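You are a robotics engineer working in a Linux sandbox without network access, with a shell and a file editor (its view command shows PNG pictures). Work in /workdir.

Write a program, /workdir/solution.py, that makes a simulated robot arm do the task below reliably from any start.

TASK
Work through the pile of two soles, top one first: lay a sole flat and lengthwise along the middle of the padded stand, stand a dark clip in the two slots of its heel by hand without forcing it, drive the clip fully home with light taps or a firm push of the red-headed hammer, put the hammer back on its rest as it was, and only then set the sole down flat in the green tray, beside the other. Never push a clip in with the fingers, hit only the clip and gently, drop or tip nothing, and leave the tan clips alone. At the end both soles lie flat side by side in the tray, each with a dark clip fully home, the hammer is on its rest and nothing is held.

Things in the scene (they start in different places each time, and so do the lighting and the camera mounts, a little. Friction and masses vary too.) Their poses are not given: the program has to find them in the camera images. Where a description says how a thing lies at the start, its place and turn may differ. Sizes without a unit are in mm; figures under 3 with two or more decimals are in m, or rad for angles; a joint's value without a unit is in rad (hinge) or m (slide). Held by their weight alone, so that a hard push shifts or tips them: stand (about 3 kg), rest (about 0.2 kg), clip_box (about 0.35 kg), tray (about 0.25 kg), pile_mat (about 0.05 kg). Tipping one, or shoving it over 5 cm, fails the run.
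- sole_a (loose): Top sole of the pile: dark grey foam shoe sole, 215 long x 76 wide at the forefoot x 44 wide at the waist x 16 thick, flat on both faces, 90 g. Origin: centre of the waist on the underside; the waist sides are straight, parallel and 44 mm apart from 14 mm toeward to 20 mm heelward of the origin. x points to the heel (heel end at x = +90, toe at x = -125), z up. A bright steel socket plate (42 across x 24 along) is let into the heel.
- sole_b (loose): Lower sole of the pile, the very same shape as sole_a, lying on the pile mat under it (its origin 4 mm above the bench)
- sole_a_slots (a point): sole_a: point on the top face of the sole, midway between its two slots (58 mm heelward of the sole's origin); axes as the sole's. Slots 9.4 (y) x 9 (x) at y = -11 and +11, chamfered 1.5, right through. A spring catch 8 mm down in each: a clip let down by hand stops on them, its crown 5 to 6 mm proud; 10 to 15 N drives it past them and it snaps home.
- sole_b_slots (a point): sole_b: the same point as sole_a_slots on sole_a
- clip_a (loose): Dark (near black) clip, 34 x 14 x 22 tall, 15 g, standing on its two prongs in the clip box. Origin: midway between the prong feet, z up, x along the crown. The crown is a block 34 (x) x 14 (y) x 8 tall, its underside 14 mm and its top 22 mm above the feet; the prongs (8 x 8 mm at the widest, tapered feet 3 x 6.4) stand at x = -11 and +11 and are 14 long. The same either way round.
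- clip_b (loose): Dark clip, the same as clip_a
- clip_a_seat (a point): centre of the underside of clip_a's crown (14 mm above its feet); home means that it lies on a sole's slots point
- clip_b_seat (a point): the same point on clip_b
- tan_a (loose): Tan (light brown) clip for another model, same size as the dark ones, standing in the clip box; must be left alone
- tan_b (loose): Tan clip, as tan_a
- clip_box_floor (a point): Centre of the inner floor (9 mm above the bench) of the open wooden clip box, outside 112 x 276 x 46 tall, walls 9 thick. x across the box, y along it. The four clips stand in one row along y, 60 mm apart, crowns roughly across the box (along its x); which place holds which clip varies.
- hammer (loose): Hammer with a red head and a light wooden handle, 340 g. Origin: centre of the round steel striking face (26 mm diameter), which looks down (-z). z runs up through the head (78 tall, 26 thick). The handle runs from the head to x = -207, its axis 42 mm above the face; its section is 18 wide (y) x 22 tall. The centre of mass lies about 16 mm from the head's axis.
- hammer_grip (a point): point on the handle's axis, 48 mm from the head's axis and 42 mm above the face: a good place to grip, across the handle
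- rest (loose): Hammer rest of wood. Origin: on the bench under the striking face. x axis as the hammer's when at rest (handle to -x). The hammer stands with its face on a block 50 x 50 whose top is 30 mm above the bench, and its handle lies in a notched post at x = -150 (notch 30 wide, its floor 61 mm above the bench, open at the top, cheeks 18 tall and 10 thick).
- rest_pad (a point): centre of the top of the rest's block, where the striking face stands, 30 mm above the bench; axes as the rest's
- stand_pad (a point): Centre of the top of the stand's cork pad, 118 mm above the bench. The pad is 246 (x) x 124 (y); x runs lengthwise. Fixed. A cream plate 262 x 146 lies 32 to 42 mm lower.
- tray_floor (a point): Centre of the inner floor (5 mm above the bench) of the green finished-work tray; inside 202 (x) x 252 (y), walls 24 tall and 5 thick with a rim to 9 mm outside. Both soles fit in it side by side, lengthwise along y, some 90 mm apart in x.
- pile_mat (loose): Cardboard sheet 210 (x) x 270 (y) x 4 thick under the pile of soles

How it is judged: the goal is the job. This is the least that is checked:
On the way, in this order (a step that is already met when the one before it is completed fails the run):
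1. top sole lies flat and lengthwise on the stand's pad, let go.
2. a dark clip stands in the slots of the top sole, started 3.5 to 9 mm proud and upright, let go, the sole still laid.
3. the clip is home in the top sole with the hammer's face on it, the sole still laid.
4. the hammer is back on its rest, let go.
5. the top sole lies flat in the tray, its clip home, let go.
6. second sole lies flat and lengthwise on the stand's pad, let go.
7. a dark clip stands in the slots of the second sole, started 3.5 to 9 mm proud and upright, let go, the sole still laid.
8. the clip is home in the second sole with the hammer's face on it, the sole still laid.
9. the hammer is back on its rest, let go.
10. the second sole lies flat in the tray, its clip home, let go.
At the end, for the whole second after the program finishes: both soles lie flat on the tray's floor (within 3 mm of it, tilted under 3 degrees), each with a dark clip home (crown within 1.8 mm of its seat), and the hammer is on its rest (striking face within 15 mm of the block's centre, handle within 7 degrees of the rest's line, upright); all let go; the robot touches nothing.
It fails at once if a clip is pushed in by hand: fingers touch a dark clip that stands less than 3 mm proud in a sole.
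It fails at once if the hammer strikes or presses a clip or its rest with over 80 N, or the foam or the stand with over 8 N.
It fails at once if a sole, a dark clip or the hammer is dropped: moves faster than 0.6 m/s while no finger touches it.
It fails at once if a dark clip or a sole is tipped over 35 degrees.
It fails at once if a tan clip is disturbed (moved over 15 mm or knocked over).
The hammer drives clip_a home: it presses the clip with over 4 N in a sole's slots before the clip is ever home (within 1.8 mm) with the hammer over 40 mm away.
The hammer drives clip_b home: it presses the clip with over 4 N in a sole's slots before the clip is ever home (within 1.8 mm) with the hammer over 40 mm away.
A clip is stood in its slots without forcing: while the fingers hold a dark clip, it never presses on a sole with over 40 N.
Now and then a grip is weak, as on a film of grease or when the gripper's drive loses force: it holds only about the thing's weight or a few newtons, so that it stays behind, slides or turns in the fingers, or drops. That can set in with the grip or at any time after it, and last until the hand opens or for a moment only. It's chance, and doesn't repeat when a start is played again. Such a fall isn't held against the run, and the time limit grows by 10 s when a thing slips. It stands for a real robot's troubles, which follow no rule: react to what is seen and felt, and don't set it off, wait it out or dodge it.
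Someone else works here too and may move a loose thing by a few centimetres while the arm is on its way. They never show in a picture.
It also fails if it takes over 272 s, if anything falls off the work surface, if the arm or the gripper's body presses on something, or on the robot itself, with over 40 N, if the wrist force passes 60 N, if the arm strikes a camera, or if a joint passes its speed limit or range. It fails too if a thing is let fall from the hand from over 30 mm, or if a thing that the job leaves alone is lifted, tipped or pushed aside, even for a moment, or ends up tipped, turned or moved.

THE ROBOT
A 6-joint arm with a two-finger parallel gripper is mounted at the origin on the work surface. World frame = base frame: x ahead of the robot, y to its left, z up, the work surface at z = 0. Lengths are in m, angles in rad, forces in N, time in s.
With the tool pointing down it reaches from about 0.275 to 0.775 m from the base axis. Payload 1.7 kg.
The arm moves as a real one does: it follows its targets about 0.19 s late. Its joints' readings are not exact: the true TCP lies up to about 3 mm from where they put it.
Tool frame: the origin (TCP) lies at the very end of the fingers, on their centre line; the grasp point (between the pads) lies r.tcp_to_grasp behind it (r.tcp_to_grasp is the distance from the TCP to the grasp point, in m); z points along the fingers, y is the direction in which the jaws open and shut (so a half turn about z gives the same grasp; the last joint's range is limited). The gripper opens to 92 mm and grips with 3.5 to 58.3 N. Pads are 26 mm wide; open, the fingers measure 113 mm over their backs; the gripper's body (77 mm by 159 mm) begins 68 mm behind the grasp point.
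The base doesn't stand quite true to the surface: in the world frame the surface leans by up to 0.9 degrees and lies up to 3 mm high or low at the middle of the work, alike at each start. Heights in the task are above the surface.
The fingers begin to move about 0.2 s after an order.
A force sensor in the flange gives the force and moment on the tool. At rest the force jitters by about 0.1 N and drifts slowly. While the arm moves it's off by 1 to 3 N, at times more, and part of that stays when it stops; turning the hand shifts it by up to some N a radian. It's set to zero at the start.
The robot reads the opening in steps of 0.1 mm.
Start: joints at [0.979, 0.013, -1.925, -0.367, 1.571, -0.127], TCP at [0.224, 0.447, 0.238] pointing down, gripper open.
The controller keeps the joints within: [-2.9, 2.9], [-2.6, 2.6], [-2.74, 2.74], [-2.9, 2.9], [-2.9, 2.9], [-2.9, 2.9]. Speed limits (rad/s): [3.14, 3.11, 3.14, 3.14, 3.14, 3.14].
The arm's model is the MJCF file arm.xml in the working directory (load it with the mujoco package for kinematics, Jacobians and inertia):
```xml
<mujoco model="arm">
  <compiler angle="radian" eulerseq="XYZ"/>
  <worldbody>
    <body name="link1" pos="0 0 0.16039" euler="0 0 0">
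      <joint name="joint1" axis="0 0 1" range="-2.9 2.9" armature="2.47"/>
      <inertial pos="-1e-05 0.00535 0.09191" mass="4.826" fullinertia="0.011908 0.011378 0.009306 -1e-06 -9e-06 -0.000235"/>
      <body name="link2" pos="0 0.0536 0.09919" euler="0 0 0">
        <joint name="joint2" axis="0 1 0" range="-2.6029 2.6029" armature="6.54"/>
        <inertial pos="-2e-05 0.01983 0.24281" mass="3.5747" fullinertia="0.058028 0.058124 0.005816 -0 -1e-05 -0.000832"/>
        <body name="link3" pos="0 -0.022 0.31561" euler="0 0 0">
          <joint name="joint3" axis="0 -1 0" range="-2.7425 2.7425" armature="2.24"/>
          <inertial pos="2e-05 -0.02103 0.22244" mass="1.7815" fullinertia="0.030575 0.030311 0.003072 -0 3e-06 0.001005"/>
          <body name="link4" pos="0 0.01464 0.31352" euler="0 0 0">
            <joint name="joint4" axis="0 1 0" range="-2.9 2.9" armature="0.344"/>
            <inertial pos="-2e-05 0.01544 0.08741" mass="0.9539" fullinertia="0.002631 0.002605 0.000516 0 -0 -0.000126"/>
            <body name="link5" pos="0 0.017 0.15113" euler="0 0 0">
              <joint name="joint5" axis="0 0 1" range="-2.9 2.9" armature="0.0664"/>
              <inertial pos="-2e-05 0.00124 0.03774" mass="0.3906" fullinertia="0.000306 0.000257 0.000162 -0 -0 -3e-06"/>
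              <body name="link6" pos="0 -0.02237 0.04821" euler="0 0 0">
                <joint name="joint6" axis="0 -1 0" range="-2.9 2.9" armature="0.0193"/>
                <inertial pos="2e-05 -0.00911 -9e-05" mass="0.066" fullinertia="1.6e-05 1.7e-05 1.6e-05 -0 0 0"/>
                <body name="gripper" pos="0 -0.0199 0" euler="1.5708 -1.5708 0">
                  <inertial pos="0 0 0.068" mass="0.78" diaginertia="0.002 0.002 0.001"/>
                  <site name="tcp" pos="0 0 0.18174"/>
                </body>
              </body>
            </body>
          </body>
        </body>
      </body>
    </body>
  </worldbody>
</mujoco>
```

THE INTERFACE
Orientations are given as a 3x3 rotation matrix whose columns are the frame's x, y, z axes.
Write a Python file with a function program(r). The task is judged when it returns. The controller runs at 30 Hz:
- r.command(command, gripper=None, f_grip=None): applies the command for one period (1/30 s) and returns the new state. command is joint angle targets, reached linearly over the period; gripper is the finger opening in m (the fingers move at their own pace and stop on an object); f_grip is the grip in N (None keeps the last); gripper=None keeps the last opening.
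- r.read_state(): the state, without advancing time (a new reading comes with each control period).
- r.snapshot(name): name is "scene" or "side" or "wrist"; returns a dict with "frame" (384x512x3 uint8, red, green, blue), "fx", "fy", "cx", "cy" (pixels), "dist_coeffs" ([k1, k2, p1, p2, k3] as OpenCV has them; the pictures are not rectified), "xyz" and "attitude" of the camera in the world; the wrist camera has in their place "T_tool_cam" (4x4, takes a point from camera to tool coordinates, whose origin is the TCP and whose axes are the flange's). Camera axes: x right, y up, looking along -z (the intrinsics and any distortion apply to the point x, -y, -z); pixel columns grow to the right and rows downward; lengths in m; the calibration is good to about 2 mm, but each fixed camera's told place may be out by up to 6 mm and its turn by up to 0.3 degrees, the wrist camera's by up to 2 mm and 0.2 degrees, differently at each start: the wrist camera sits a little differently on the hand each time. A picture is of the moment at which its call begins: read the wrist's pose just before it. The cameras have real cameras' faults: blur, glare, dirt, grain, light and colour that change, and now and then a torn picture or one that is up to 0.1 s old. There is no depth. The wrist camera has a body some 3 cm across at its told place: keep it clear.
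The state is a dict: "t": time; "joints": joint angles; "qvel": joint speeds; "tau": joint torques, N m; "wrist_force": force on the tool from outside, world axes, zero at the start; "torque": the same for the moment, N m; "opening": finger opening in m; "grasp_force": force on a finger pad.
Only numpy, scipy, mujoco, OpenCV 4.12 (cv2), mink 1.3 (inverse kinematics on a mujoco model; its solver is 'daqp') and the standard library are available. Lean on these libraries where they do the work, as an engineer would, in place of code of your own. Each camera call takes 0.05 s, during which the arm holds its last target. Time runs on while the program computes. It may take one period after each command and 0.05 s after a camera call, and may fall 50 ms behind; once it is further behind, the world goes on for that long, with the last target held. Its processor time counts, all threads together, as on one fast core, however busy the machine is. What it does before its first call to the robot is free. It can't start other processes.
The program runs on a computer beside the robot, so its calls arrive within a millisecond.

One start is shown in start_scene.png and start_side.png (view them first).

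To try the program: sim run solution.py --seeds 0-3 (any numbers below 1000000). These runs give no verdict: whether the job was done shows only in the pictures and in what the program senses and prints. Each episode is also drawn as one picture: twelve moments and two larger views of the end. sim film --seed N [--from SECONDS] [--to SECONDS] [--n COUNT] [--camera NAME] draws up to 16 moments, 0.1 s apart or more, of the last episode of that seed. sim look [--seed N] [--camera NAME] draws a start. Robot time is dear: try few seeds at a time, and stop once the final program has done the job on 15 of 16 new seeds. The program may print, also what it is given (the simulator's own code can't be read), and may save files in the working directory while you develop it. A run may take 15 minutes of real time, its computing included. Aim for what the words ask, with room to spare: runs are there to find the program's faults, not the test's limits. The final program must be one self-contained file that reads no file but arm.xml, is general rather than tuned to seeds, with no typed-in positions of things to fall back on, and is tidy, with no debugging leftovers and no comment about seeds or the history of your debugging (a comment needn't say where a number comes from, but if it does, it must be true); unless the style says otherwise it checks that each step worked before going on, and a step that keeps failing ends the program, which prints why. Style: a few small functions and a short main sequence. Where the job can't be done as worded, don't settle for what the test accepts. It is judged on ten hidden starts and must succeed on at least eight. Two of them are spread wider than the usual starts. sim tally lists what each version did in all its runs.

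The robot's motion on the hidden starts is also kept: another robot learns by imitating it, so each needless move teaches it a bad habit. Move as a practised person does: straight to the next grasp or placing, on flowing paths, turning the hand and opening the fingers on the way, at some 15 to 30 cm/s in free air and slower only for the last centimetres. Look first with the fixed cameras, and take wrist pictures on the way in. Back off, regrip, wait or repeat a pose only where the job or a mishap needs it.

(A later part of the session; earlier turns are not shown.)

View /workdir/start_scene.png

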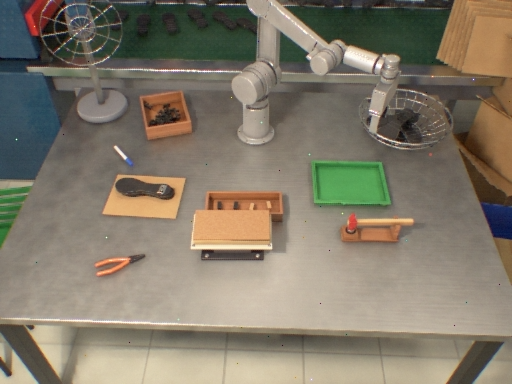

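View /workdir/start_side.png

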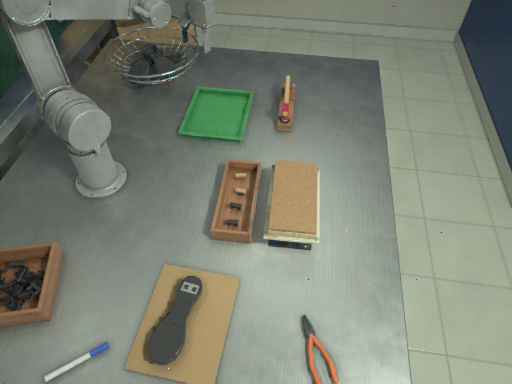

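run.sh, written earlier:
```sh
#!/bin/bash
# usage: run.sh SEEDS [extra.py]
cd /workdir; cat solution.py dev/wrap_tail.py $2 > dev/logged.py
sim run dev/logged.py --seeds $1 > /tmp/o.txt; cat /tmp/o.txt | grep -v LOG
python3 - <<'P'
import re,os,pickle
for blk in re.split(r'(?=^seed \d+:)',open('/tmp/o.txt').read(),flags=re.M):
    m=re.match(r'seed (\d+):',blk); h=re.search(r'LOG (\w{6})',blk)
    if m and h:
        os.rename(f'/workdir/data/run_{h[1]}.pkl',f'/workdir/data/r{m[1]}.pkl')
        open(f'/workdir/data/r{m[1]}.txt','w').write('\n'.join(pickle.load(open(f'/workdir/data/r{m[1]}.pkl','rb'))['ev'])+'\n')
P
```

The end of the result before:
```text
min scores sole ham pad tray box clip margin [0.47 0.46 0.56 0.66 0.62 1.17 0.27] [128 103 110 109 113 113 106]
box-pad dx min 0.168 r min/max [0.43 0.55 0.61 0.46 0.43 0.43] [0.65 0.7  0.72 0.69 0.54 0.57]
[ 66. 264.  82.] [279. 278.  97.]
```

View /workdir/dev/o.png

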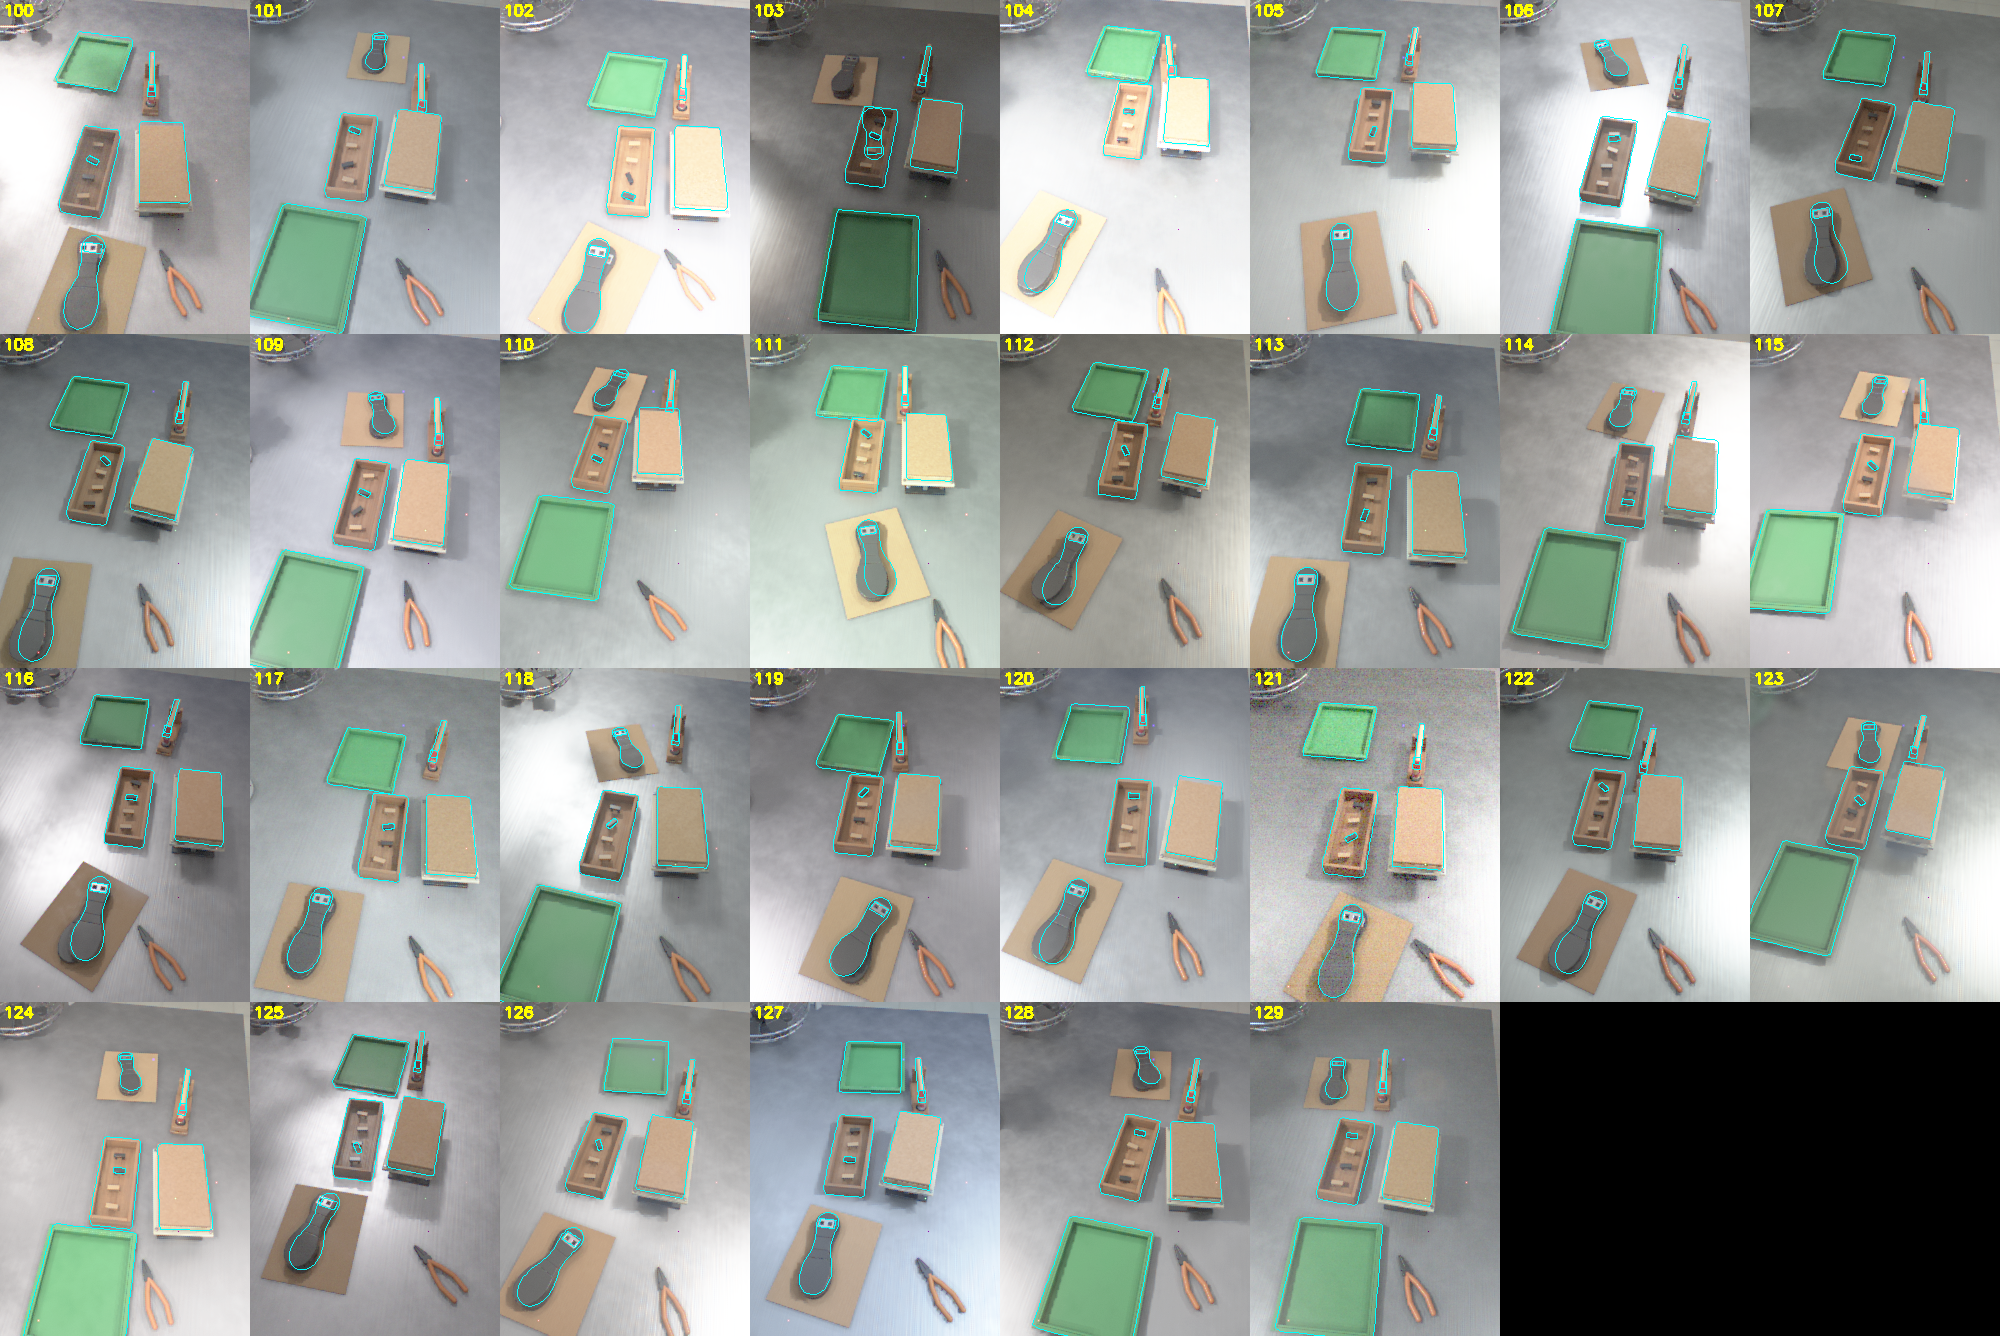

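```bash
cd /workdir && cat solution.py
```

```bash
cd /workdir && ls . dev data | head -150; cat dev/t12.py; cat dev/ed.py; cat dev/run.sh; cat dev/wrap_tail.py; cat dev/faultA.py
```

```text
"""Fit a dark clip into each of two soles with a hammer and lay both in the tray.

A pose is (x, y, z, yaw, pitch) in the bench frame: metres and radians, z above the bench.
"""
from collections import deque
from dataclasses import dataclass
from types import SimpleNamespace

import cv2
import mink
import mujoco
import numpy as np
from numpy.lib.stride_tricks import sliding_window_view
from scipy.ndimage import maximum_filter
from scipy.spatial.transform import Rotation

cv2.setNumThreads(1)
MODEL = mujoco.MjModel.from_xml_path("arm.xml")
X, Y, Z, YAW, PITCH = range(5)

# The bench as the arm feels it, measured by touch: its lean and height in the base frame.
BENCH = np.eye(4)
BENCH[:3, :3] = Rotation.from_rotvec([-0.004, -0.012, 0]).as_matrix()
BENCH[2, 3] = -0.0056
TO_BENCH = np.linalg.inv(BENCH)


# ---------------------------------------------------------------- poses and shapes

def pose(x=0.0, y=0.0, z=0.0, yaw=0.0, pitch=0.0):
    return np.array([x, y, z, yaw, pitch], float)


def placed(frame, points):
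    """Points given in a frame, in the coordinates that the frame is given in."""
    c, s, cp, sp = np.cos(frame[YAW]), np.sin(frame[YAW]), np.cos(frame[PITCH]), np.sin(frame[PITCH])
    return frame[:3] + points @ np.array([[c * cp, s * cp, -sp], [-s, c, 0], [c * sp, s * sp, cp]])


def compose(a, b):
    """Pose b, given in the level frame a."""
    return np.r_[placed(a, b[:3]), a[3:] + b[3:]]


def relative(a, b):
    """Pose b as seen from the level frame a."""
    return compose(pose(yaw=-a[YAW]), np.r_[b[:3] - a[:3], b[3:]])


def at_height(at, z):
    return np.r_[at[:2], z, at[3:]]


def level(at):
    return np.r_[at[:PITCH], 0]


def block(length, width, *heights, x=0, y=0):
    """Corners of a box, or of a level rectangle if only one height is given; sizes in mm."""
    corners = [(-1, -1), (1, -1), (1, 1), (-1, 1)]
    return np.array([(x + i * length / 2, y + j * width / 2, z) for z in heights for i, j in corners]) / 1000


def mirrored(half, height):
    """A level outline from its half at y > 0; sizes in mm."""
    return np.array([(x, -y, height) for x, y in half] + [(x, y, height) for x, y in half[::-1]]) / 1000


# A shape is a list of (colour, corners). The colour holds weights for log red, green and blue whose sum is
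# higher inside the part than around it; edges in such a sum don't depend on exposure or white balance.
BRIGHT, DARK, BLACK = (0.3, 0.4, 0.3), (-0.3, -0.4, -0.3), (-1.3, 0, 0.4)
FOAM, GREY, WOOD = (-0.5, -1.1, 1), (-1, 0, 1), (1, 0, -1)
GREEN, RED, PALE = (-0.5, 1, -0.5), (1, -1.5, 0.5), (-0.5, 1.7, -0.7)
SOLE_OUTLINE = mirrored([(-125, 5), (-120.5, 17), (-111, 28), (-98, 35), (-76, 38), (-55, 36), (-36, 29.3),
                         (-14, 22), (20, 22), (46, 27.5), (58, 28.7), (71, 27), (81.5, 21), (89.5, 8)], 16)
SOCKET = [(BRIGHT, block(24, 42, 16, x=58))] + [(DARK, block(11.5, 11.9, 16, x=58, y=y)) for y in (-11, 11)]
CLIPPED_SOLE = [(FOAM, SOLE_OUTLINE)]
SOLE = CLIPPED_SOLE + SOCKET
CLIP = [(colour, block(34, 14, 14, 22)) for colour in (GREY, BLACK)]
HAMMER = [(RED, np.vstack([block(25, 24.5, 42, 50), block(6, 21, 78)])), (PALE, block(194, 18, 37, 47, x=-110))]
REST = [(WOOD, block(196, 56, -30, -20, x=-70))]
PAD = [(WOOD, block(246, 124, -25, 0))]
BOX = [(WOOD, block(112, 276, -9, 37))]
TRAY = [(GREEN, block(220, 272, -2, 24))]


# ---------------------------------------------------------------- vision

HIDDEN_SCORE = 0.45  # an outline point out of sight speaks neither for a pose nor against it


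class View:
    """One picture with the camera's pose in the bench frame."""

    def __init__(self, shot, camera):
        self.log = cv2.LUT(cv2.medianBlur(shot["frame"], 3), np.log(np.arange(256, dtype=np.float32) + 10))
        self.lens = shot
        self.eye, self.axes = camera[:3, 3], camera[:3, :3] * [1, -1, -1]
        self.clear = np.ones(self.log.shape[:2], np.float32)

    def pixels(self, points):
        lens, local = self.lens, np.float32(points - self.eye) @ np.float32(self.axes)
        u, v = (local[..., i] / np.maximum(local[..., 2], 0.01) for i in (0, 1))
        k1, k2, p1, p2, k3 = map(float, lens["dist_coeffs"])
        r2 = u * u + v * v
        radial = 1 + r2 * (k1 + r2 * (k2 + r2 * k3)) + 2 * (p2 * u + p1 * v)
        return np.stack([lens["fx"] * (u * radial + p2 * r2) + lens["cx"],
                         lens["fy"] * (v * radial + p1 * r2) + lens["cy"]], -1).astype(np.float32)

    def hide(self, corners):
        cv2.fillConvexPoly(self.clear, cv2.convexHull(self.pixels(corners)).astype(np.int32), 0)

    def sample(self, points):
        """Log colour at a 2-D array of points, and whether each is in sight."""
        at = self.pixels(points)
        return (cv2.remap(self.log, at, None, cv2.INTER_LINEAR, borderMode=cv2.BORDER_REPLICATE),
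                cv2.remap(self.clear, at, None, cv2.INTER_NEAREST))

    def on_plane(self, points, z):
        """Where the sight lines through the points meet the level plane at z, as x + iy."""
        rays = points - self.eye
        return (self.eye[:2] + rays[:, :2] * (z - self.eye[Z]) / rays[:, 2:]) @ [1, 1j]

    def silhouette(self, corners, at, count):
        """Points (in the part's own frame) along a part's outline, and their outward normals as x + iy."""
        flat = self.on_plane(placed(at, corners), at[Z])
        if np.ptp(corners[:, Z]) > 0:
            hull = cv2.convexHull(np.float32([flat.real, flat.imag]).T, returnPoints=False).ravel()
            corners, flat = corners[hull], flat[hull]
        sides = np.roll(flat, -1) - flat
        ends = np.cumsum(abs(sides))
        along = (np.arange(count) + 0.5) / count * ends[-1]
        i = np.searchsorted(ends, along)
        back = ((ends[i] - along) / abs(sides[i]))[:, None]
        return corners[i] * back + np.roll(corners, -1, 0)[i] * (1 - back), -1j * sides[i] / abs(sides[i])


def search(views, shape, guess, reach, step, turns):
    """The pose on a grid around the guess whose outline best follows the edges, and its score (0 to 1)."""
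    nx, ny = np.ceil(np.broadcast_to(reach, 2) / step).astype(int)
    z, total = guess[Z] + shape[0][1][:, Z].max(), 0
    for view in views:
        outlines = []
        for colour, corners in shape:
            for k, turn in enumerate(turns):
                at = guess + pose(yaw=turn)
                points, normals = view.silhouette(corners, at, 40)
                cells = (view.on_plane(placed(at, points), z) - complex(*guess[:2])) / step
                outlines.append((k, colour, np.rint([cells.real, cells.imag]).astype(int), normals))
        cells = np.hstack([outline[2] for outline in outlines])
        low, high = cells.min(1) - 2, cells.max(1) + 2
        xs, ys = np.mgrid[low[0] - nx:high[0] + nx + 1, low[1] - ny:high[1] + ny + 1] * step
        plan, clear = view.sample(np.dstack([xs + guess[X], ys + guess[Y], np.full(xs.shape, z)]))
        size, windows = (2 * nx + 1, 2 * ny + 1), {}
        blind = sliding_window_view(1 - clear, size)
        for colour, _ in shape:
            gx, gy = np.gradient(cv2.GaussianBlur(plan @ np.float32(colour), (0, 0), 0.8))
            edges = (gx + 1j * gy) * (clear / np.sqrt(gx * gx + gy * gy + 0.05 ** 2))
            windows[colour] = sliding_window_view(edges, size)
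        scores, hidden = np.zeros((2, len(turns), *size), np.float32)
        for k, colour, cells, normals in outlines:
            i, j = cells - low[:, None]
            scores[k] -= np.tensordot(np.complex64(normals.conj()) / len(i), windows[colour][i, j], 1).real
            if len(views) == 1:
                hidden[k] += blind[i, j].mean(0) / len(shape)
        total = total + (maximum_filter(scores, (1, 2, 2)) if len(views) > 1 else scores)
    total /= len(views) * len(shape)
    remoteness = np.hypot(*np.mgrid[-nx:nx + 1, -ny:ny + 1]) / max(nx, ny)
    k, i, j = best = np.unravel_index((total + HIDDEN_SCORE * hidden - 0.05 * remoteness).argmax(), total.shape)
    return guess + pose((i - nx) * step, (j - ny) * step, 0, turns[k]), total[best] / max(1 - hidden[best], 0.33)


def refine(view, shape, at, band, free=(X, Y, YAW), prior=None):
    """Fit the outline to the edges within a band; returns the pose and the share of the outline that fits.

    In any direction that the visible edges don't pin down, the pose stays at the prior.
    """
    at, free, prior = at.copy(), list(free), at if prior is None else prior
    pixel = np.linalg.norm(view.eye - at[:3]) / view.lens["fx"]
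    for width in np.maximum(band * np.array([1, 0.7, 0.4, 0.25]), 3 * pixel):
        offsets, found = np.linspace(-width, width, 15), []
        for colour, corners in shape:
            points, normals = view.silhouette(corners, at, int(24 + 300 * np.ptp(corners, axis=0).max()))
            world, out = placed(at, points), np.c_[normals.real, normals.imag, 0 * normals.real]
            colours, clear = view.sample(world[:, None] + offsets[:, None] * out[:, None])
            drop = -np.gradient(colours @ np.float32(colour), axis=1).clip(None, 0)
            peak = (drop * (1 - 0.5 * (offsets / width) ** 2)).argmax(1)
            near = drop ** 2 * (abs(np.arange(15) - peak[:, None]) <= 2) + 1e-12
            contrast = np.sqrt(near).sum(1)
            out[:, Z] = (out * (world - view.eye)).sum(1) / (view.eye[Z] - world[:, Z])
            slopes = [((placed(at + 1e-4 * np.eye(5)[i], points) - world) * out).sum(1) / 1e-4 for i in free]
            found.append(np.c_[near @ offsets / near.sum(1), contrast ** 2 / (contrast ** 2 + 0.1 ** 2),
                               clear.min(1), np.transpose(slopes)])
        found = np.vstack(found)
        gaps, strength, seen, slopes = *found[:, :3].T, found[:, 3:]
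        change, damping = np.zeros(len(free)), np.diag(np.array([0.3, 0.3, 0.03, 1e-6, 1e-5])[free])
        for scale in (1, 0.5, 0.25):
            weights = seen * strength / (1 + ((gaps - slopes @ change) / (scale * width)) ** 2) ** 2
            firmness = slopes.T * weights @ slopes + damping
            change = np.linalg.solve(firmness, slopes.T @ (weights * gaps))
        at[free] += change
    at[free] += np.linalg.solve(firmness, damping @ (prior - at)[free])
    fits = seen * strength * (abs(gaps - slopes @ change) < max(2 * pixel, 0.0012))
    return at, fits.sum() / max(seen.sum(), 0.25 * len(seen))


# ---------------------------------------------------------------- motion

TICK, LAG, RAMP = 1 / 30, 0.2, 0.4
FAST, NEAR, SLOW, CREEP = 0.27, 0.18, 0.045, 0.011
TURN_RATE, JOINT_RATE = 1.5, 2.3
CLEAR_HEIGHT = 0.172  # loads travel above the stand with a sole and a clip on it


class Mishap(Exception):
    """A step did not work."""


def progress(t, cruise):
    """Share of a stroke done at time t; its speed ramps up smoothly, holds and ramps down."""
    t = np.array([t, t - cruise])
    u = np.clip(t / RAMP, 0, 1)
    run = RAMP * (u ** 3 - u ** 4 / 2) + np.maximum(t - RAMP, 0)
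    return (run[0] - run[1]) / cruise


class Arm:
    """Moves the downward-pointing hand along a sum of overlapping strokes."""

    def __init__(self, robot):
        self.robot, self.state = robot, robot.read_state()
        self.ik, self.fk = (mink.Configuration(MODEL, self.state["joints"]) for _ in range(2))
        self.task = mink.FrameTask("tcp", "site", position_cost=1.0, orientation_cost=1.0)
        self.goal, self.strokes, self.free_at = self.hand(), [], 0.0
        self.joints, self.sent_for = self.ik.q, 0.0
        self.opening = self.force = self.load = None
        self.lifts = deque([0.0], maxlen=9)
        self.camera_shift = np.eye(4)

    @property
    def now(self):
        return self.state["t"]

    def tool(self):
        self.fk.update(self.state["joints"])
        return TO_BENCH @ self.fk.get_transform_frame_to_world("tcp", "site").as_matrix()

    def hand(self):
        tool = self.tool()
        return unwound(pose(*tool[:3, 3], np.arctan2(tool[1, 0], tool[0, 0])))

    def holding(self):
        return self.state["opening"] > self.load.grip.width - 0.004

    def tick(self, lead=0.0):
        """Send one period's command, then check that the load is still there and that nothing was hit."""
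        t = self.robot.read_state()["t"] + TICK + lead
        self.strokes = [s for s in self.strokes if t < s[0] + s[1] + RAMP]
        hand = self.goal - sum(shift * (1 - progress(t - start, cruise)) for start, cruise, shift in self.strokes)
        tool = np.eye(4)
        tool[:3, :3], tool[:3, 3] = Rotation.from_euler("xz", [np.pi, hand[YAW]]).as_matrix(), hand[:3]
        self.task.set_target(mink.SE3.from_matrix(BENCH @ tool))
        for _ in range(2):
            self.ik.integrate_inplace(mink.solve_ik(self.ik, [self.task], 1.0, "daqp", 1e-6), 1.0)
        most = JOINT_RATE * max(t - self.sent_for, TICK)
        self.joints, self.sent_for = np.clip(self.ik.q, self.joints - most, self.joints + most), t
        self.state = self.robot.command(self.joints, self.opening, self.force)
        self.lifts.append(self.state["wrist_force"][Z])
        if self.load and not self.holding():
            raise Mishap(f"the {self.load.name} slipped out of the fingers")
        if self.lifts[-1] - np.median(self.lifts) > 15 and self.strokes:
            self.halt()
            raise Mishap("the hand ran into something")

    def run_until(self, t):
        while self.now < t:
            self.tick()

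    def settle(self):
        self.run_until(self.free_at + RAMP + LAG)

    def go(self, target, speed, start=None):
        """Add a stroke; unless told when, it starts as the one before begins to slow."""
        shift, start = target - self.goal, start or max(self.now, self.free_at)
        cruise = max(np.linalg.norm(shift[:3]) / speed, abs(shift[YAW]) / TURN_RATE, 0.1)
        self.strokes.append((start, cruise, shift))
        self.goal, self.free_at = target.copy(), max(self.free_at, start + cruise)

    def brake(self):
        """Cut all strokes short and come smoothly to rest."""
        shares = [np.clip((self.now - start) / cruise, 0, 1) for start, cruise, _ in self.strokes]
        self.goal = self.goal - sum(s[2] * (1 - share) for s, share in zip(self.strokes, shares))
        self.strokes = [(s[0], s[1] * share, s[2] * share) for s, share in zip(self.strokes, shares) if share > 0]
        self.free_at = self.now

    def halt(self):
        self.goal, self.strokes, self.free_at = self.hand(), [], self.now

    def lower(self, target, speed, force, give=0.0):
        """Go down to a target, but stop if the hand meets that force; returns whether it did.

        The arm yields under load, so it may be sent further by some give; the hand still stops at the target.
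        """
        self.go(target - pose(z=give), speed)
        unloaded = np.median(self.lifts)
        while self.now < self.free_at + RAMP:
            self.tick()
            met = self.lifts[-1] - unloaded > force
            if met or give and self.hand()[Z] < target[Z]:
                self.halt()
                return met
< truncated lines 312-363 >
...ok for it, or another like it, if it's further off
    held: np.ndarray = None  # its pose in the hand


SOLE_GRIP = Grip(pose(0.002, 0, 0.0045), 0.044, 0.066, 16, 0.003, 0.018, [(-0.12, 0, 0), (0.088, 0, 0)])
CLIP_GRIP = Grip(pose(0, 0, 0.0105), 0.014, 0.027, 8, 0.002, 0.022, [(0, 0, 0)])
HAMMER_GRIP = Grip(pose(-0.042, 0, 0.026), 0.018, 0.050, 58, 0.004, 0.032, [(0.013, 0, 0), (-0.15, 0, 0.031)])
PINCH = np.array([0, 0, 0.0115])  # the point in the hand about which a slipping load turns
TURNED = np.radians(12)           # a load that has turned less than this still counts as level
SOLE_MIDDLE = pose(-0.0175)
CLIP_HOME = pose(0.058, 0, 0.002, np.pi / 2)  # a clip's feet in its sole's frame
PROUD, CLIP_HEIGHT = 0.0055, 0.022
HALF_TURN = pose(yaw=np.pi)
TRIES = 5


def all_turns(degrees, step=10):
    return np.radians(np.arange(0, degrees, step))


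def find(views, name, shape, z, degrees):
    """Locate a shape on the bench with the fixed cameras; the nearer camera counts for more."""
    rough, score = search(views, shape, pose(0.5, 0, z), (0.3, 0.6), 0.009, all_turns(degrees))
    if score < 0.35:
        raise Mishap(f"the {name} is nowhere to be seen")
    fits = [refine(view, shape, rough, 0.014) for view in views]
    weights = [(share + 0.01) / np.linalg.norm(view.eye - rough[:3]) ** 2 for view, (_, share) in zip(views, fits)]
    return np.average([at for at, _ in fits], 0, weights)


def survey(arm):
    views = [arm.look("scene"), arm.look("side")]
    pile, hammer = find(views, "pile", SOLE[:2], 0.020, 360), find(views, "hammer", HAMMER + REST, 0.030, 360)
    return SimpleNamespace(
        pad=Thing("pad", PAD, find(views, "pad", PAD, 0.118, 180), 10),
        tray=Thing("tray", TRAY, find(views, "tray", TRAY, 0.005, 180), 12),
        box=Thing("clip box", BOX, find(views, "clip box", BOX, 0.009, 180)),
        hammer=Thing("hammer", HAMMER, hammer, 14, HAMMER_GRIP), rest=Thing("rest", REST, hammer, 10),
        soles=[Thing("top sole", SOLE, pile, 20, SOLE_GRIP, SOCKET),
               Thing("second sole", SOLE, pile - pose(z=0.016), 25, SOLE_GRIP)])


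def choose_clip(arm, box):
    """The place in the box's row that looks most like a dark clip to the fixed cameras."""
    rows = []
    for view in (arm.look("scene"), arm.look("side")):
        at, _ = search([view], BOX, box.pose, 0.04, 0.004, np.radians([-4, 0, 4]))
        rows.append([search([view], CLIP, compose(at, pose(y=y)), 0.018, 0.003, all_turns(180, 20))
                     for y in (-0.09, -0.03, 0.03, 0.09)])
    _, (clip, _) = max(zip(*rows), key=lambda place: place[0][1] + place[1][1])
    return Thing("clip", CLIP, clip, 90, CLIP_GRIP, reach=0.021, area=at)


def sight(view, thing, around, reach):
    """The thing's pose in a wrist picture and the score of the match, which is 0 if it isn't clearly there."""
    turns = np.radians(thing.swing) * np.linspace(-1, 1, 17)
    rough, score = search([view], thing.shape, around, reach, 0.003, turns)
    at, share = refine(view, thing.detail or thing.shape, rough, 0.005, prior=None if thing.grip else thing.pose)
    clear = score > 0.65 and share > 0.5 if thing.shape is CLIP else score > 0.55 and share > 0.3
    return at, score if clear else 0


def gap(a, b):
    """How far two poses differ, a turn counting by what it moves 5 cm away."""
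    return np.linalg.norm(a[:3] - b[:3]) + 0.05 * abs(np.sin(a[YAW] - b[YAW]))


def pitched(held, pitch):
    """A load's pose in the hand after it has turned between the fingers to the given pitch."""
    axes = placed(held, np.eye(3)) - held[:3]
    turned = pose(yaw=held[YAW], pitch=pitch)
    return turned + pose(*PINCH - placed(turned, axes @ (PINCH - held[:3])))


def footing(thing):
    """A load's pose in the hand as it counts for setting it down: level, with its lowest foot in place."""
    feet = np.array(thing.grip.feet)
    shifts = placed(thing.held, feet) - placed(level(thing.held), feet)
    return level(thing.held) + pose(*shifts[shifts[:, Z].argmin()])


def watch_load(arm, view):
    """Notice if the load has turned in the fingers."""
    thing, hand = arm.load, arm.hand()
    flat, (colour, corners) = pitched(thing.held, 0), thing.shape[0]
    about_pinch = [(colour, corners - relative(flat, pose(*PINCH))[:3])]

    def fitted(pitch, free=(PITCH,)):
        return refine(view, about_pinch, compose(hand, pose(*PINCH, flat[YAW], pitch)), 0.005, free)

    fit, share = fitted(thing.held[PITCH])
    if share < 0.3:
        fit, share = max(map(fitted, np.sign(thing.grip.feet[0][X]) * all_turns(61, 8)), key=lambda each: each[1])
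    if share > 0.4 and abs(fit[PITCH] - thing.held[PITCH]) > (TURNED / 3 if thing.held[PITCH] else TURNED):
        thing.held = pitched(thing.held, fit[PITCH])
    if thing.grip is SOLE_GRIP and not thing.held[PITCH]:
        fit, share = fitted(0, (X, Y))  # the jaws centre a sole, which shows the camera's sideways error
        arm.camera_shift[Y, 3] += 0.3 * relative(hand, fit)[Y] * (share > 0.5)


# ---------------------------------------------------------------- moves

def easiest(arm, options, hand_for, costs=(0, 0)):
    """The option whose hand pose the wrist reaches with the least turning."""
    hands = [unwound(hand_for(option)) for option in options]
    efforts = [abs(hand[YAW] - arm.goal[YAW]) + cost + 10 * (abs(wrist_turn(hand)) > 2.7)
               for hand, cost in zip(hands, costs)]
    return options[np.argmin(efforts)]


def approach(arm, thing, hand_for, hover, tolerance, must_see):
    """Rise, cross and come down to hover over the hand pose that a thing calls for, steering by the wrist camera."""
    def target():
        return level(unwound(hand_for())) + pose(z=hover)

    height = CLEAR_HEIGHT - (footing(arm.load)[Z] if arm.load else 0)
    if np.linalg.norm((target() - arm.goal)[:2]) < 0.03:
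        height = max(arm.goal[Z], target()[Z] + 0.04)
    if arm.goal[Z] < height:
        arm.go(at_height(arm.goal, height), FAST if height - arm.goal[Z] > 0.07 else NEAR)
    clear_at = arm.free_at + RAMP
    arm.go(at_height(target(), height), FAST)
    arm.go(at_height(target(), min(height, target()[Z] + 0.022)), NEAR)
    arm.go(target(), SLOW)
    deadline, before, best, sure = arm.free_at + 1.5, thing.pose, 0 if must_see else 0.9, not must_see
    while not (sure and arm.now > arm.free_at - 0.17) and arm.now < deadline:
        distance = np.linalg.norm((arm.hand() - arm.goal)[:2])
        near, watch = distance < 0.16 and thing.shape, arm.load and arm.load.grip is not CLIP_GRIP
        arm.run_until(arm.now + (0.09 if distance < 0.16 else 0.27))
        if not arm.load and arm.now > clear_at:
            arm.opening = thing.grip.opening
        if not (near or watch):
            continue
        view = arm.look()
        if watch:
            watch_load(arm, view)
        for _, corners in arm.load.shape if arm.load else []:
            view.hide(placed(compose(arm.hand(), arm.load.held), corners * 1.05))
        seen, score = sight(view, thing, thing.pose, thing.reach) if near else (None, 0)
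        if not score and thing.area is not None and distance < 0.03:
            seen, score = sight(view, thing, thing.area, (0.06, 0.14))
        if score > 0.75 * best:  # a sighting counts once another bears it out
            match = min(before, thing.pose, key=lambda other: gap(seen, other))
            sure, before, best = gap(seen, match) < tolerance, seen, max(best, score)
            if sure:
                thing.pose = (seen + match) / 2
        if gap(target(), arm.goal) > 1e-5:
            arm.go(target(), NEAR, start=arm.now)
    if must_see and not sure:
        raise Mishap(f"the {thing.name} isn't where it was")
    return arm.goal - pose(z=hover)


def pick(arm, thing, bias=0.0):
    """Take hold of a thing, unless it is held already; the bias speaks for the hand's x along the thing's."""
    if arm.load is thing:
        return
    grip = thing.grip
    turn = easiest(arm, [pose(), HALF_TURN], lambda turn: level(thing.pose) + turn, (0, bias))
    there = approach(arm, thing, lambda: compose(thing.pose, grip.tcp) + turn, grip.hover, grip.leeway, True)
    if arm.lower(there, SLOW, 8):
        raise Mishap(f"a finger came down on something beside the {thing.name}")
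    arm.opening, arm.force, deadline = 0.0, grip.force, arm.now + 1.2
    while arm.state["grasp_force"] < 0.6 * grip.force and arm.now < deadline:
        arm.tick()
    if abs(arm.state["opening"] - grip.width) > 0.004:
        raise Mishap(f"the fingers missed the {thing.name}")
    arm.load, thing.held = thing, relative(there, thing.pose)


def carry(arm, site, spots, hover, tolerance, must_see=False):
    """Bring the load over the easiest of some spots on a site; returns the hand's pose with the load there."""
    def hand_for(spot):
        return compose(compose(level(site.pose), spot), relative(footing(arm.load), pose()))

    spot = easiest(arm, spots, hand_for)
    return approach(arm, site, lambda: hand_for(spot), hover, tolerance, must_see)


def release(arm, z):
    thing, arm.load = arm.load, None
    thing.pose = at_height(compose(arm.hand(), footing(thing)), z)
    arm.opening, deadline = thing.grip.opening, arm.now + 1
    while arm.state["opening"] < thing.grip.width + 0.006 and arm.now < deadline:
        arm.tick()


def feel_down(arm, there, beyond, force, speed=CREEP):
    """Creep down until the load meets a force; returns how far above its expected pose that was, or None."""
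    slid = max(0, -footing(arm.load)[Z] - arm.load.grip.tcp[Z])
    return arm.goal[Z] - there[Z] if arm.lower(there - pose(z=slid + beyond), speed, force, 0.012) else None


def set_down(arm, there):
    """Lower the load until it bears on its support, roll it level if it has turned, and let go."""
    thing, floor = arm.load, there[Z] + footing(arm.load)[Z]
    arm.go(there + pose(z=0.010), SLOW)
    early = feel_down(arm, there, 0.005, 4.5)
    if early is None or early > 0.013:
        raise Mishap(f"the {thing.name} didn't come to rest at the right height")
    if abs(thing.held[PITCH]) > TURNED:
        lying, thing.held, arm.force = compose(arm.goal, footing(thing)), pitched(thing.held, 0), 4
        arm.lower(compose(lying, relative(thing.held, pose())), SLOW / 2, 10)
    release(arm, floor)


def check_placed(arm, thing):
    for _ in range(3):
        at, share = refine(arm.look(), thing.shape, thing.pose, 0.008, (X, Y))
        if share > 0.3:
            thing.pose = at
            return
    raise Mishap(f"the {thing.name} didn't stay where it was set down")


# ---------------------------------------------------------------- the job

def move_sole(arm, sole, site, middle):
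    pick(arm, sole)
    set_down(arm, carry(arm, site, [compose(middle + turn, -SOLE_MIDDLE) for turn in (0, HALF_TURN)], 0.016, 0.006))
    sole.detail = None
    check_placed(arm, sole)


def stand_clip(arm, clip, sole):
    pick(arm, clip)
    there = carry(arm, sole, [CLIP_HOME + pose(z=PROUD) + turn for turn in (0, HALF_TURN)], 0.018, 0.0012, True)
    early = feel_down(arm, there, 0.003, 3)
    if early is None or early > 0.004:
        raise Mishap("the clip didn't come to stand on the catches")
    release(arm, sole.pose[Z] + CLIP_HOME[Z] + PROUD)
    sole.shape = CLIPPED_SOLE


def drive_clip(arm, hammer, sole, rest):
    pick(arm, hammer, bias=4)
    if gap(hammer.pose, rest.pose) < 0.06:
        rest.pose = hammer.pose
    face = pose(*CLIP_HOME[:2], CLIP_HOME[Z] + CLIP_HEIGHT, hammer.pose[YAW] - sole.pose[YAW])
    there = carry(arm, sole, [face], 0.018, 0.004)
    if abs(hammer.held[PITCH]) > TURNED:
        raise Mishap("the hammer has turned in the fingers")
    if feel_down(arm, there, 0.0035, 21, 1.4 * CREEP) is None:
        raise Mishap("the hammer didn't press the clip home")


def return_hammer(arm, hammer, rest):
    if arm.load or gap(hammer.pose, rest.pose) > 0.01:
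        pick(arm, hammer, bias=4)
        set_down(arm, carry(arm, rest, [pose()], 0.026, 0.004))
    check_placed(arm, hammer)
    if gap(hammer.pose, rest.pose) > 0.01:
        raise Mishap("the hammer lies askew on its rest")


def floor_under(at, cell):
    for site in (cell.pad, cell.tray, cell.box):
        if (abs(relative(site.pose, at)[:2]) < site.shape[0][1][0, :2] * -1).all():
            return site.pose[Z]
    return 0.002


def relocate(arm, thing, lost_at, cell):
    """Look down on where a thing was lost and find it, on whatever it has come to lie."""
    def near_old_place(at):
        return np.linalg.norm((at - thing.pose)[:2]) < 0.04

    height = max(arm.goal[Z], 0.17) if near_old_place(lost_at) else 0.23
    arm.go(at_height(arm.goal, height), NEAR)
    arm.go(np.r_[lost_at[:2], height, arm.goal[3:]], NEAR)
    arm.settle()
    view, best, place = arm.look(), 0.4, None
    for z in {thing.pose[Z], floor_under(lost_at, cell), 0.002, cell.pad.pose[Z]}:
        rough, _ = search([view], thing.shape[:2], at_height(level(lost_at), z), 0.12, 0.004, all_turns(360, 4))
        stayed = near_old_place(rough) and z == thing.pose[Z]
        at, score = sight(view, thing, rough if stayed else at_height(rough, floor_under(rough, cell)), 0.02)
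        merit = refine(view, thing.shape[:1], at, 0.002)[1] + 0.15 * stayed
        if score and merit > best:
            best, place = merit, at
    if place is None:
        raise Mishap(f"the {thing.name} is lost, or lies so that it can't be taken up")
    thing.pose = place


def recover(arm, thing, cell):
    """Get back to an empty hand and a known place for the thing."""
    lost_at = compose(arm.hand(), thing.held) if arm.load else thing.pose
    arm.brake()
    if arm.load and arm.holding():
        site = cell.rest if thing is cell.hammer else Thing("place", [], thing.pose)
        set_down(arm, carry(arm, site, [pose()], 0.026, 0.004))
    else:
        arm.load, arm.opening = None, thing.grip.opening
        arm.run_until(arm.now + 0.35)
        relocate(arm, thing, lost_at, cell)


def persist(cell, step, arm, thing, *rest):
    for attempt in range(TRIES):
        try:
            if attempt:
                recover(arm, thing, cell)
            return step(arm, thing, *rest)
        except Mishap as mishap:
            if attempt == TRIES - 1:
                raise
            print(f"{mishap}; trying again")


def program(r):
    arm = Arm(r)
    try:
        cell = survey(arm)
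        for sole, side in zip(cell.soles, (0.046, -0.046)):
            clip = choose_clip(arm, cell.box)
            persist(cell, move_sole, arm, sole, cell.pad, pose())
            persist(cell, stand_clip, arm, clip, sole)
            persist(cell, drive_clip, arm, cell.hammer, sole, cell.rest)
            persist(cell, return_hammer, arm, cell.hammer, cell.rest)
            persist(cell, move_sole, arm, sole, cell.tray, pose(side, yaw=np.pi / 2))
        arm.go(arm.goal + pose(z=0.07), NEAR)
    except Mishap as mishap:
        print("Stopped:", mishap)
        arm.brake()
        arm.load = None
    arm.settle()
```

```text
.:
arm.xml
data
dev
pics
solution.py
start_scene.png
start_side.png

data:
ex0.pkl
ex1.pkl
r0.pkl
r0.txt
r1.pkl
r1.txt
r10.pkl
r10.txt
r11.pkl
r11.txt
r2.pkl
r2.txt
r3.pkl
r3.txt
r4.pkl
r4.txt
r5.pkl
r5.txt
r6.pkl
r6.txt
r7.pkl
r7.txt
r8.pkl
r8.txt
r9.pkl
r9.txt
s0.pkl
s1.pkl
s10.pkl
s100.pkl
s101.pkl
s102.pkl
s103.pkl
s104.pkl
s105.pkl
s106.pkl
s107.pkl
s108.pkl
s109.pkl
s11.pkl
s110.pkl
s111.pkl
s112.pkl
s113.pkl
s114.pkl
s115.pkl
s116.pkl
s117.pkl
s118.pkl
s119.pkl
s12.pkl
s120.pkl
s121.pkl
s122.pkl
s123.pkl
s124.pkl
s125.pkl
s126.pkl
s127.pkl
s128.pkl
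s129.pkl
s13.pkl
s2.pkl
s3.pkl
s4.pkl
s5.pkl
s6.pkl
s7.pkl
s8.pkl
s9.pkl

dev:
brief.py
coarse.pkl
ed.py
ends.py
explore.py
faultA.py
grab.py
logged.py
m_scene.png
m_side.png
m_wrist.png
mot.py
o.png
o2.png
p1_vision.py
p2_motion.py
p3_task.py
plot.py
replay.py
run.sh
shots.py
t0.py
t1.py
t10.py
t11.py
t12.py
t2.py
t3.py
t4.py
t5.py
t6.py
t7.py
t8.py
t9.py
ticks.py
tr.py
u.py
vis0.py
w0.png
w1.png
wrap_tail.py
zoom.py
import os,time,pickle,sys; os.chdir('/workdir'); sys.path[:0]=['dev','.']
from u import load,camT; from solution import *; import solution as S
class A:
    def __init__(s,d): s.d=d
    def look(s,c): return View(s.d[c],TO_BENCH@camT(s.d[c]))
f=S.search; log=[]
def ff(v,sh,*a):
    o=f(v,sh,*a); log.append(o[1]); return o
S.search=ff; ims=[]; PS=[]; SC=[]
for i in range(100,130):
    d=load(i); log.clear(); c=survey(A(d)); cl=choose_clip(A(d),c.box); r=np.sort(np.array(log[6:10])+log[11:15])[::-1]
    SC.append(log[:5]+[r[0],r[1]-r[2]]); T=[c.soles[0],c.hammer,c.pad,c.tray,c.box,cl]; PS.append([t.pose for t in T])
    v=A(d).look('side'); im=(255*(d['side']['frame']/255.)**.7).astype(np.uint8)
    for t in T:
        for _,cor in t.shape[:2]: cv2.polylines(im,[np.round(v.pixels(placed(t.pose,v.silhouette(cor,t.pose,60)[0]))).astype(np.int32)],True,(0,255,255),1)
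    im=im[50:,130:380].copy(); cv2.putText(im,str(i),(3,15),0,.5,(255,255,0),2); ims.append(im)
print('min scores sole ham pad tray box clip margin',np.min(SC,0).round(2),np.argmin(SC,0)+100)
PS=np.array(PS); print('box-pad dx min',(PS[:,2,0]-PS[:,4,0]).min().round(3),'r min/max',np.hypot(PS[...,0],PS[...,1]).min(0).round(2),np.hypot(PS[...,0],PS[...,1]).max(0).round(2)); print(np.degrees(PS[:,:3,3]).min(0).round(),np.degrees(PS[:,:3,3]).max(0).round())
ims+=[ims[0]*0]*2
cv2.imwrite('dev/o.png',np.vstack([np.hstack(ims[k*8:k*8+8]) for k in range(4)])[...,::-1])
def rep(fn,*pairs):
    s=open(fn).read()
    for a,b in zip(pairs[::2],pairs[1::2]):
        assert s.count(a)==1,(s.count(a),a)
        s=s.replace(a,b)
    open(fn,'w').write(s)
def build(): open('/workdir/solution.py','w').write(''.join(open('/workdir/dev/'+f).read() for f in('p1_vision.py','p2_motion.py','p3_task.py')))
#!/bin/bash
# usage: run.sh SEEDS [extra.py]
cd /workdir; cat solution.py dev/wrap_tail.py $2 > dev/logged.py
sim run dev/logged.py --seeds $1 > /tmp/o.txt; cat /tmp/o.txt | grep -v LOG
python3 - <<'P'
import re,os,pickle
for blk in re.split(r'(?=^seed \d+:)',open('/tmp/o.txt').read(),flags=re.M):
    m=re.match(r'seed (\d+):',blk); h=re.search(r'LOG (\w{6})',blk)
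    if m and h:
        os.rename(f'/workdir/data/run_{h[1]}.pkl',f'/workdir/data/r{m[1]}.pkl')
        open(f'/workdir/data/r{m[1]}.txt','w').write('\n'.join(pickle.load(open(f'/workdir/data/r{m[1]}.pkl','rb'))['ev'])+'\n')
P

# ======================================================= development logging
import pickle as _pk, hashlib as _hl
_L = dict(ticks=[], shots=[], ev=[], fits=[])
_A = {}
def _f(p): return None if p is None else '(%.1f %.1f %.1f y%.1f p%.1f)' % (*(p[:3]*1e3), *np.degrees(p[3:5]))
def _ev(s): _L['ev'].append('%6.2f %s' % (_A['arm'].now if 'arm' in _A else 0, s))
class _R:
    def __init__(s, r): s.r = r; s.tcp_to_grasp = r.tcp_to_grasp
    def read_state(s): return s.r.read_state()
    def command(s, q, g=None, f=None):
        if 'fault' in globals(): g, f = fault(_A['arm'], g, f)
        st = s.r.command(q, g, f); a = _A['arm']
        if a.load and st['grasp_force'] < .8*a.load.grip.force and a.force == a.load.grip.force and st['t'] > _A.get('w', 0): _ev('WEAK %s gf %.1f' % (a.load.name, st['grasp_force'])); _A['w'] = st['t'] + 1
        _L['ticks'].append((st, np.array(q), g, f)); return st
    def snapshot(s, n):
        st = s.r.read_state(); sh = s.r.snapshot(n); _L['shots'].append((n, st, sh, _A['arm'].camera_shift.copy())); return sh
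_init = Arm.__init__
def _i(self, r): _init(self, r); _A['arm'] = self
Arm.__init__ = _i
_search, _refine, _sight, _lower, _program = search, refine, sight, Arm.lower, program
def search(*a, **k):
    o = _search(*a, **k); _A['s'] = o[1]; return o
def refine(view, shape, *a, **k):
    o = _refine(view, shape, *a, **k); _A['f'] = o[1]; _A['p'] = o[0]; _L['fits'].append((len(_L['shots'])-1, shape, o[0].copy(), o[1])); return o
def sight(view, thing, *a, **k):
    o = _sight(view, thing, *a, **k); h = _A['arm'].hand(); ld = _A['arm'].load
    _L.setdefault('sights', []).append((len(_L['shots'])-1, thing.name, len(thing.shape), thing.detail is not None, thing.pose.copy(), thing.swing, a, None, o, ld and (ld.name, ld.held.copy())))
    _ev('   #%d sight %s %s s%.2f f%.2f %s  hand %s' % (len(_L['shots'])-1, thing.name, _f(_A['p']), _A['s'], _A['f'], 'ok' if o[1] else 'NO', _f(h))); return o
def _lo(self, z, *a, **k):
    u = np.median(self.lifts); o = _lower(self, z, *a, **k); _ev('lower to %.1f -> %s at %s F %.1f' % (z[2]*1e3, o, _f(self.hand()), self.lifts[-1]-u)); return o
Arm.lower = _lo
_wl = watch_load
def watch_load(arm, *a, **k):
    try: return _wl(arm, *a, **k)
    finally:
        if arm.load and arm.load.name != 'clip': _ev('   #%d held %s f%.2f shift %.1f' % (len(_L['shots'])-1, _f(arm.load.held), _A['f'], arm.camera_shift[1,3]*1e3))
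_cp = check_placed
def check_placed(arm, t):
    p = t.pose.copy()
    try: return _cp(arm, t)
    finally: _ev('check %s #%d f%.2f moved %.1f' % (t.name, len(_L['shots'])-1, _A['f'], 1e3*np.linalg.norm((_A['p']-p)[:2])))
_mi = Mishap.__init__
def _m(self, *a): _mi(self, *a); _ev('MISHAP %s' % a)
Mishap.__init__ = _m
def _tr(n):
    fn = globals()[n]
    def w(*a, **k):
        _ev('> %s %s' % (n, ' '.join(x.name + _f(x.pose) for x in a if isinstance(x, Thing)))); return fn(*a, **k)
    globals()[n] = w
for _n in ('pick', 'carry', 'release', 'recover', 'relocate'):
    if _n in globals(): _tr(_n)
def program(r):
    try: _program(_R(r))
    finally:
        h = _hl.md5(np.array(_L['shots'][0][2]['xyz']).tobytes()).hexdigest()[:6]
        for _, _, sh, _ in _L['shots']: sh['jpg'] = cv2.imencode('.jpg', sh.pop('frame'), [cv2.IMWRITE_JPEG_QUALITY, 96, cv2.IMWRITE_JPEG_SAMPLING_FACTOR, cv2.IMWRITE_JPEG_SAMPLING_FACTOR_444])[1]
        print('LOG', h); _pk.dump(_L, open('/workdir/data/run_%s.pkl' % h, 'wb'))

_F = dict(n=0, load=None, t=0)
def fault(arm, g, f):
    if arm.load is not _F['load']:
        _F['load'] = arm.load
        if arm.load: _F['n'] += 1; _F['t'] = arm.now; _F[arm.load.name] = _F.get(arm.load.name, 0) + 1
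    if not arm.load: return g, f
    dt, key = arm.now - _F['t'], (arm.load.name, _F[arm.load.name]); h = arm.hand()
    if key == ('hammer', 1) and .9 < dt < 1.15: return g, 3.5
    if key == ('hammer', 3) and 4.6 < dt < 5.3: return g, 3.5
    if key == ('clip', 1) and 1.0 < dt < 1.04: return .0146, f
    if key == ('second sole', 1) and dt > 1.05 and dt < 1.6: return .06, f
    return g, f
```

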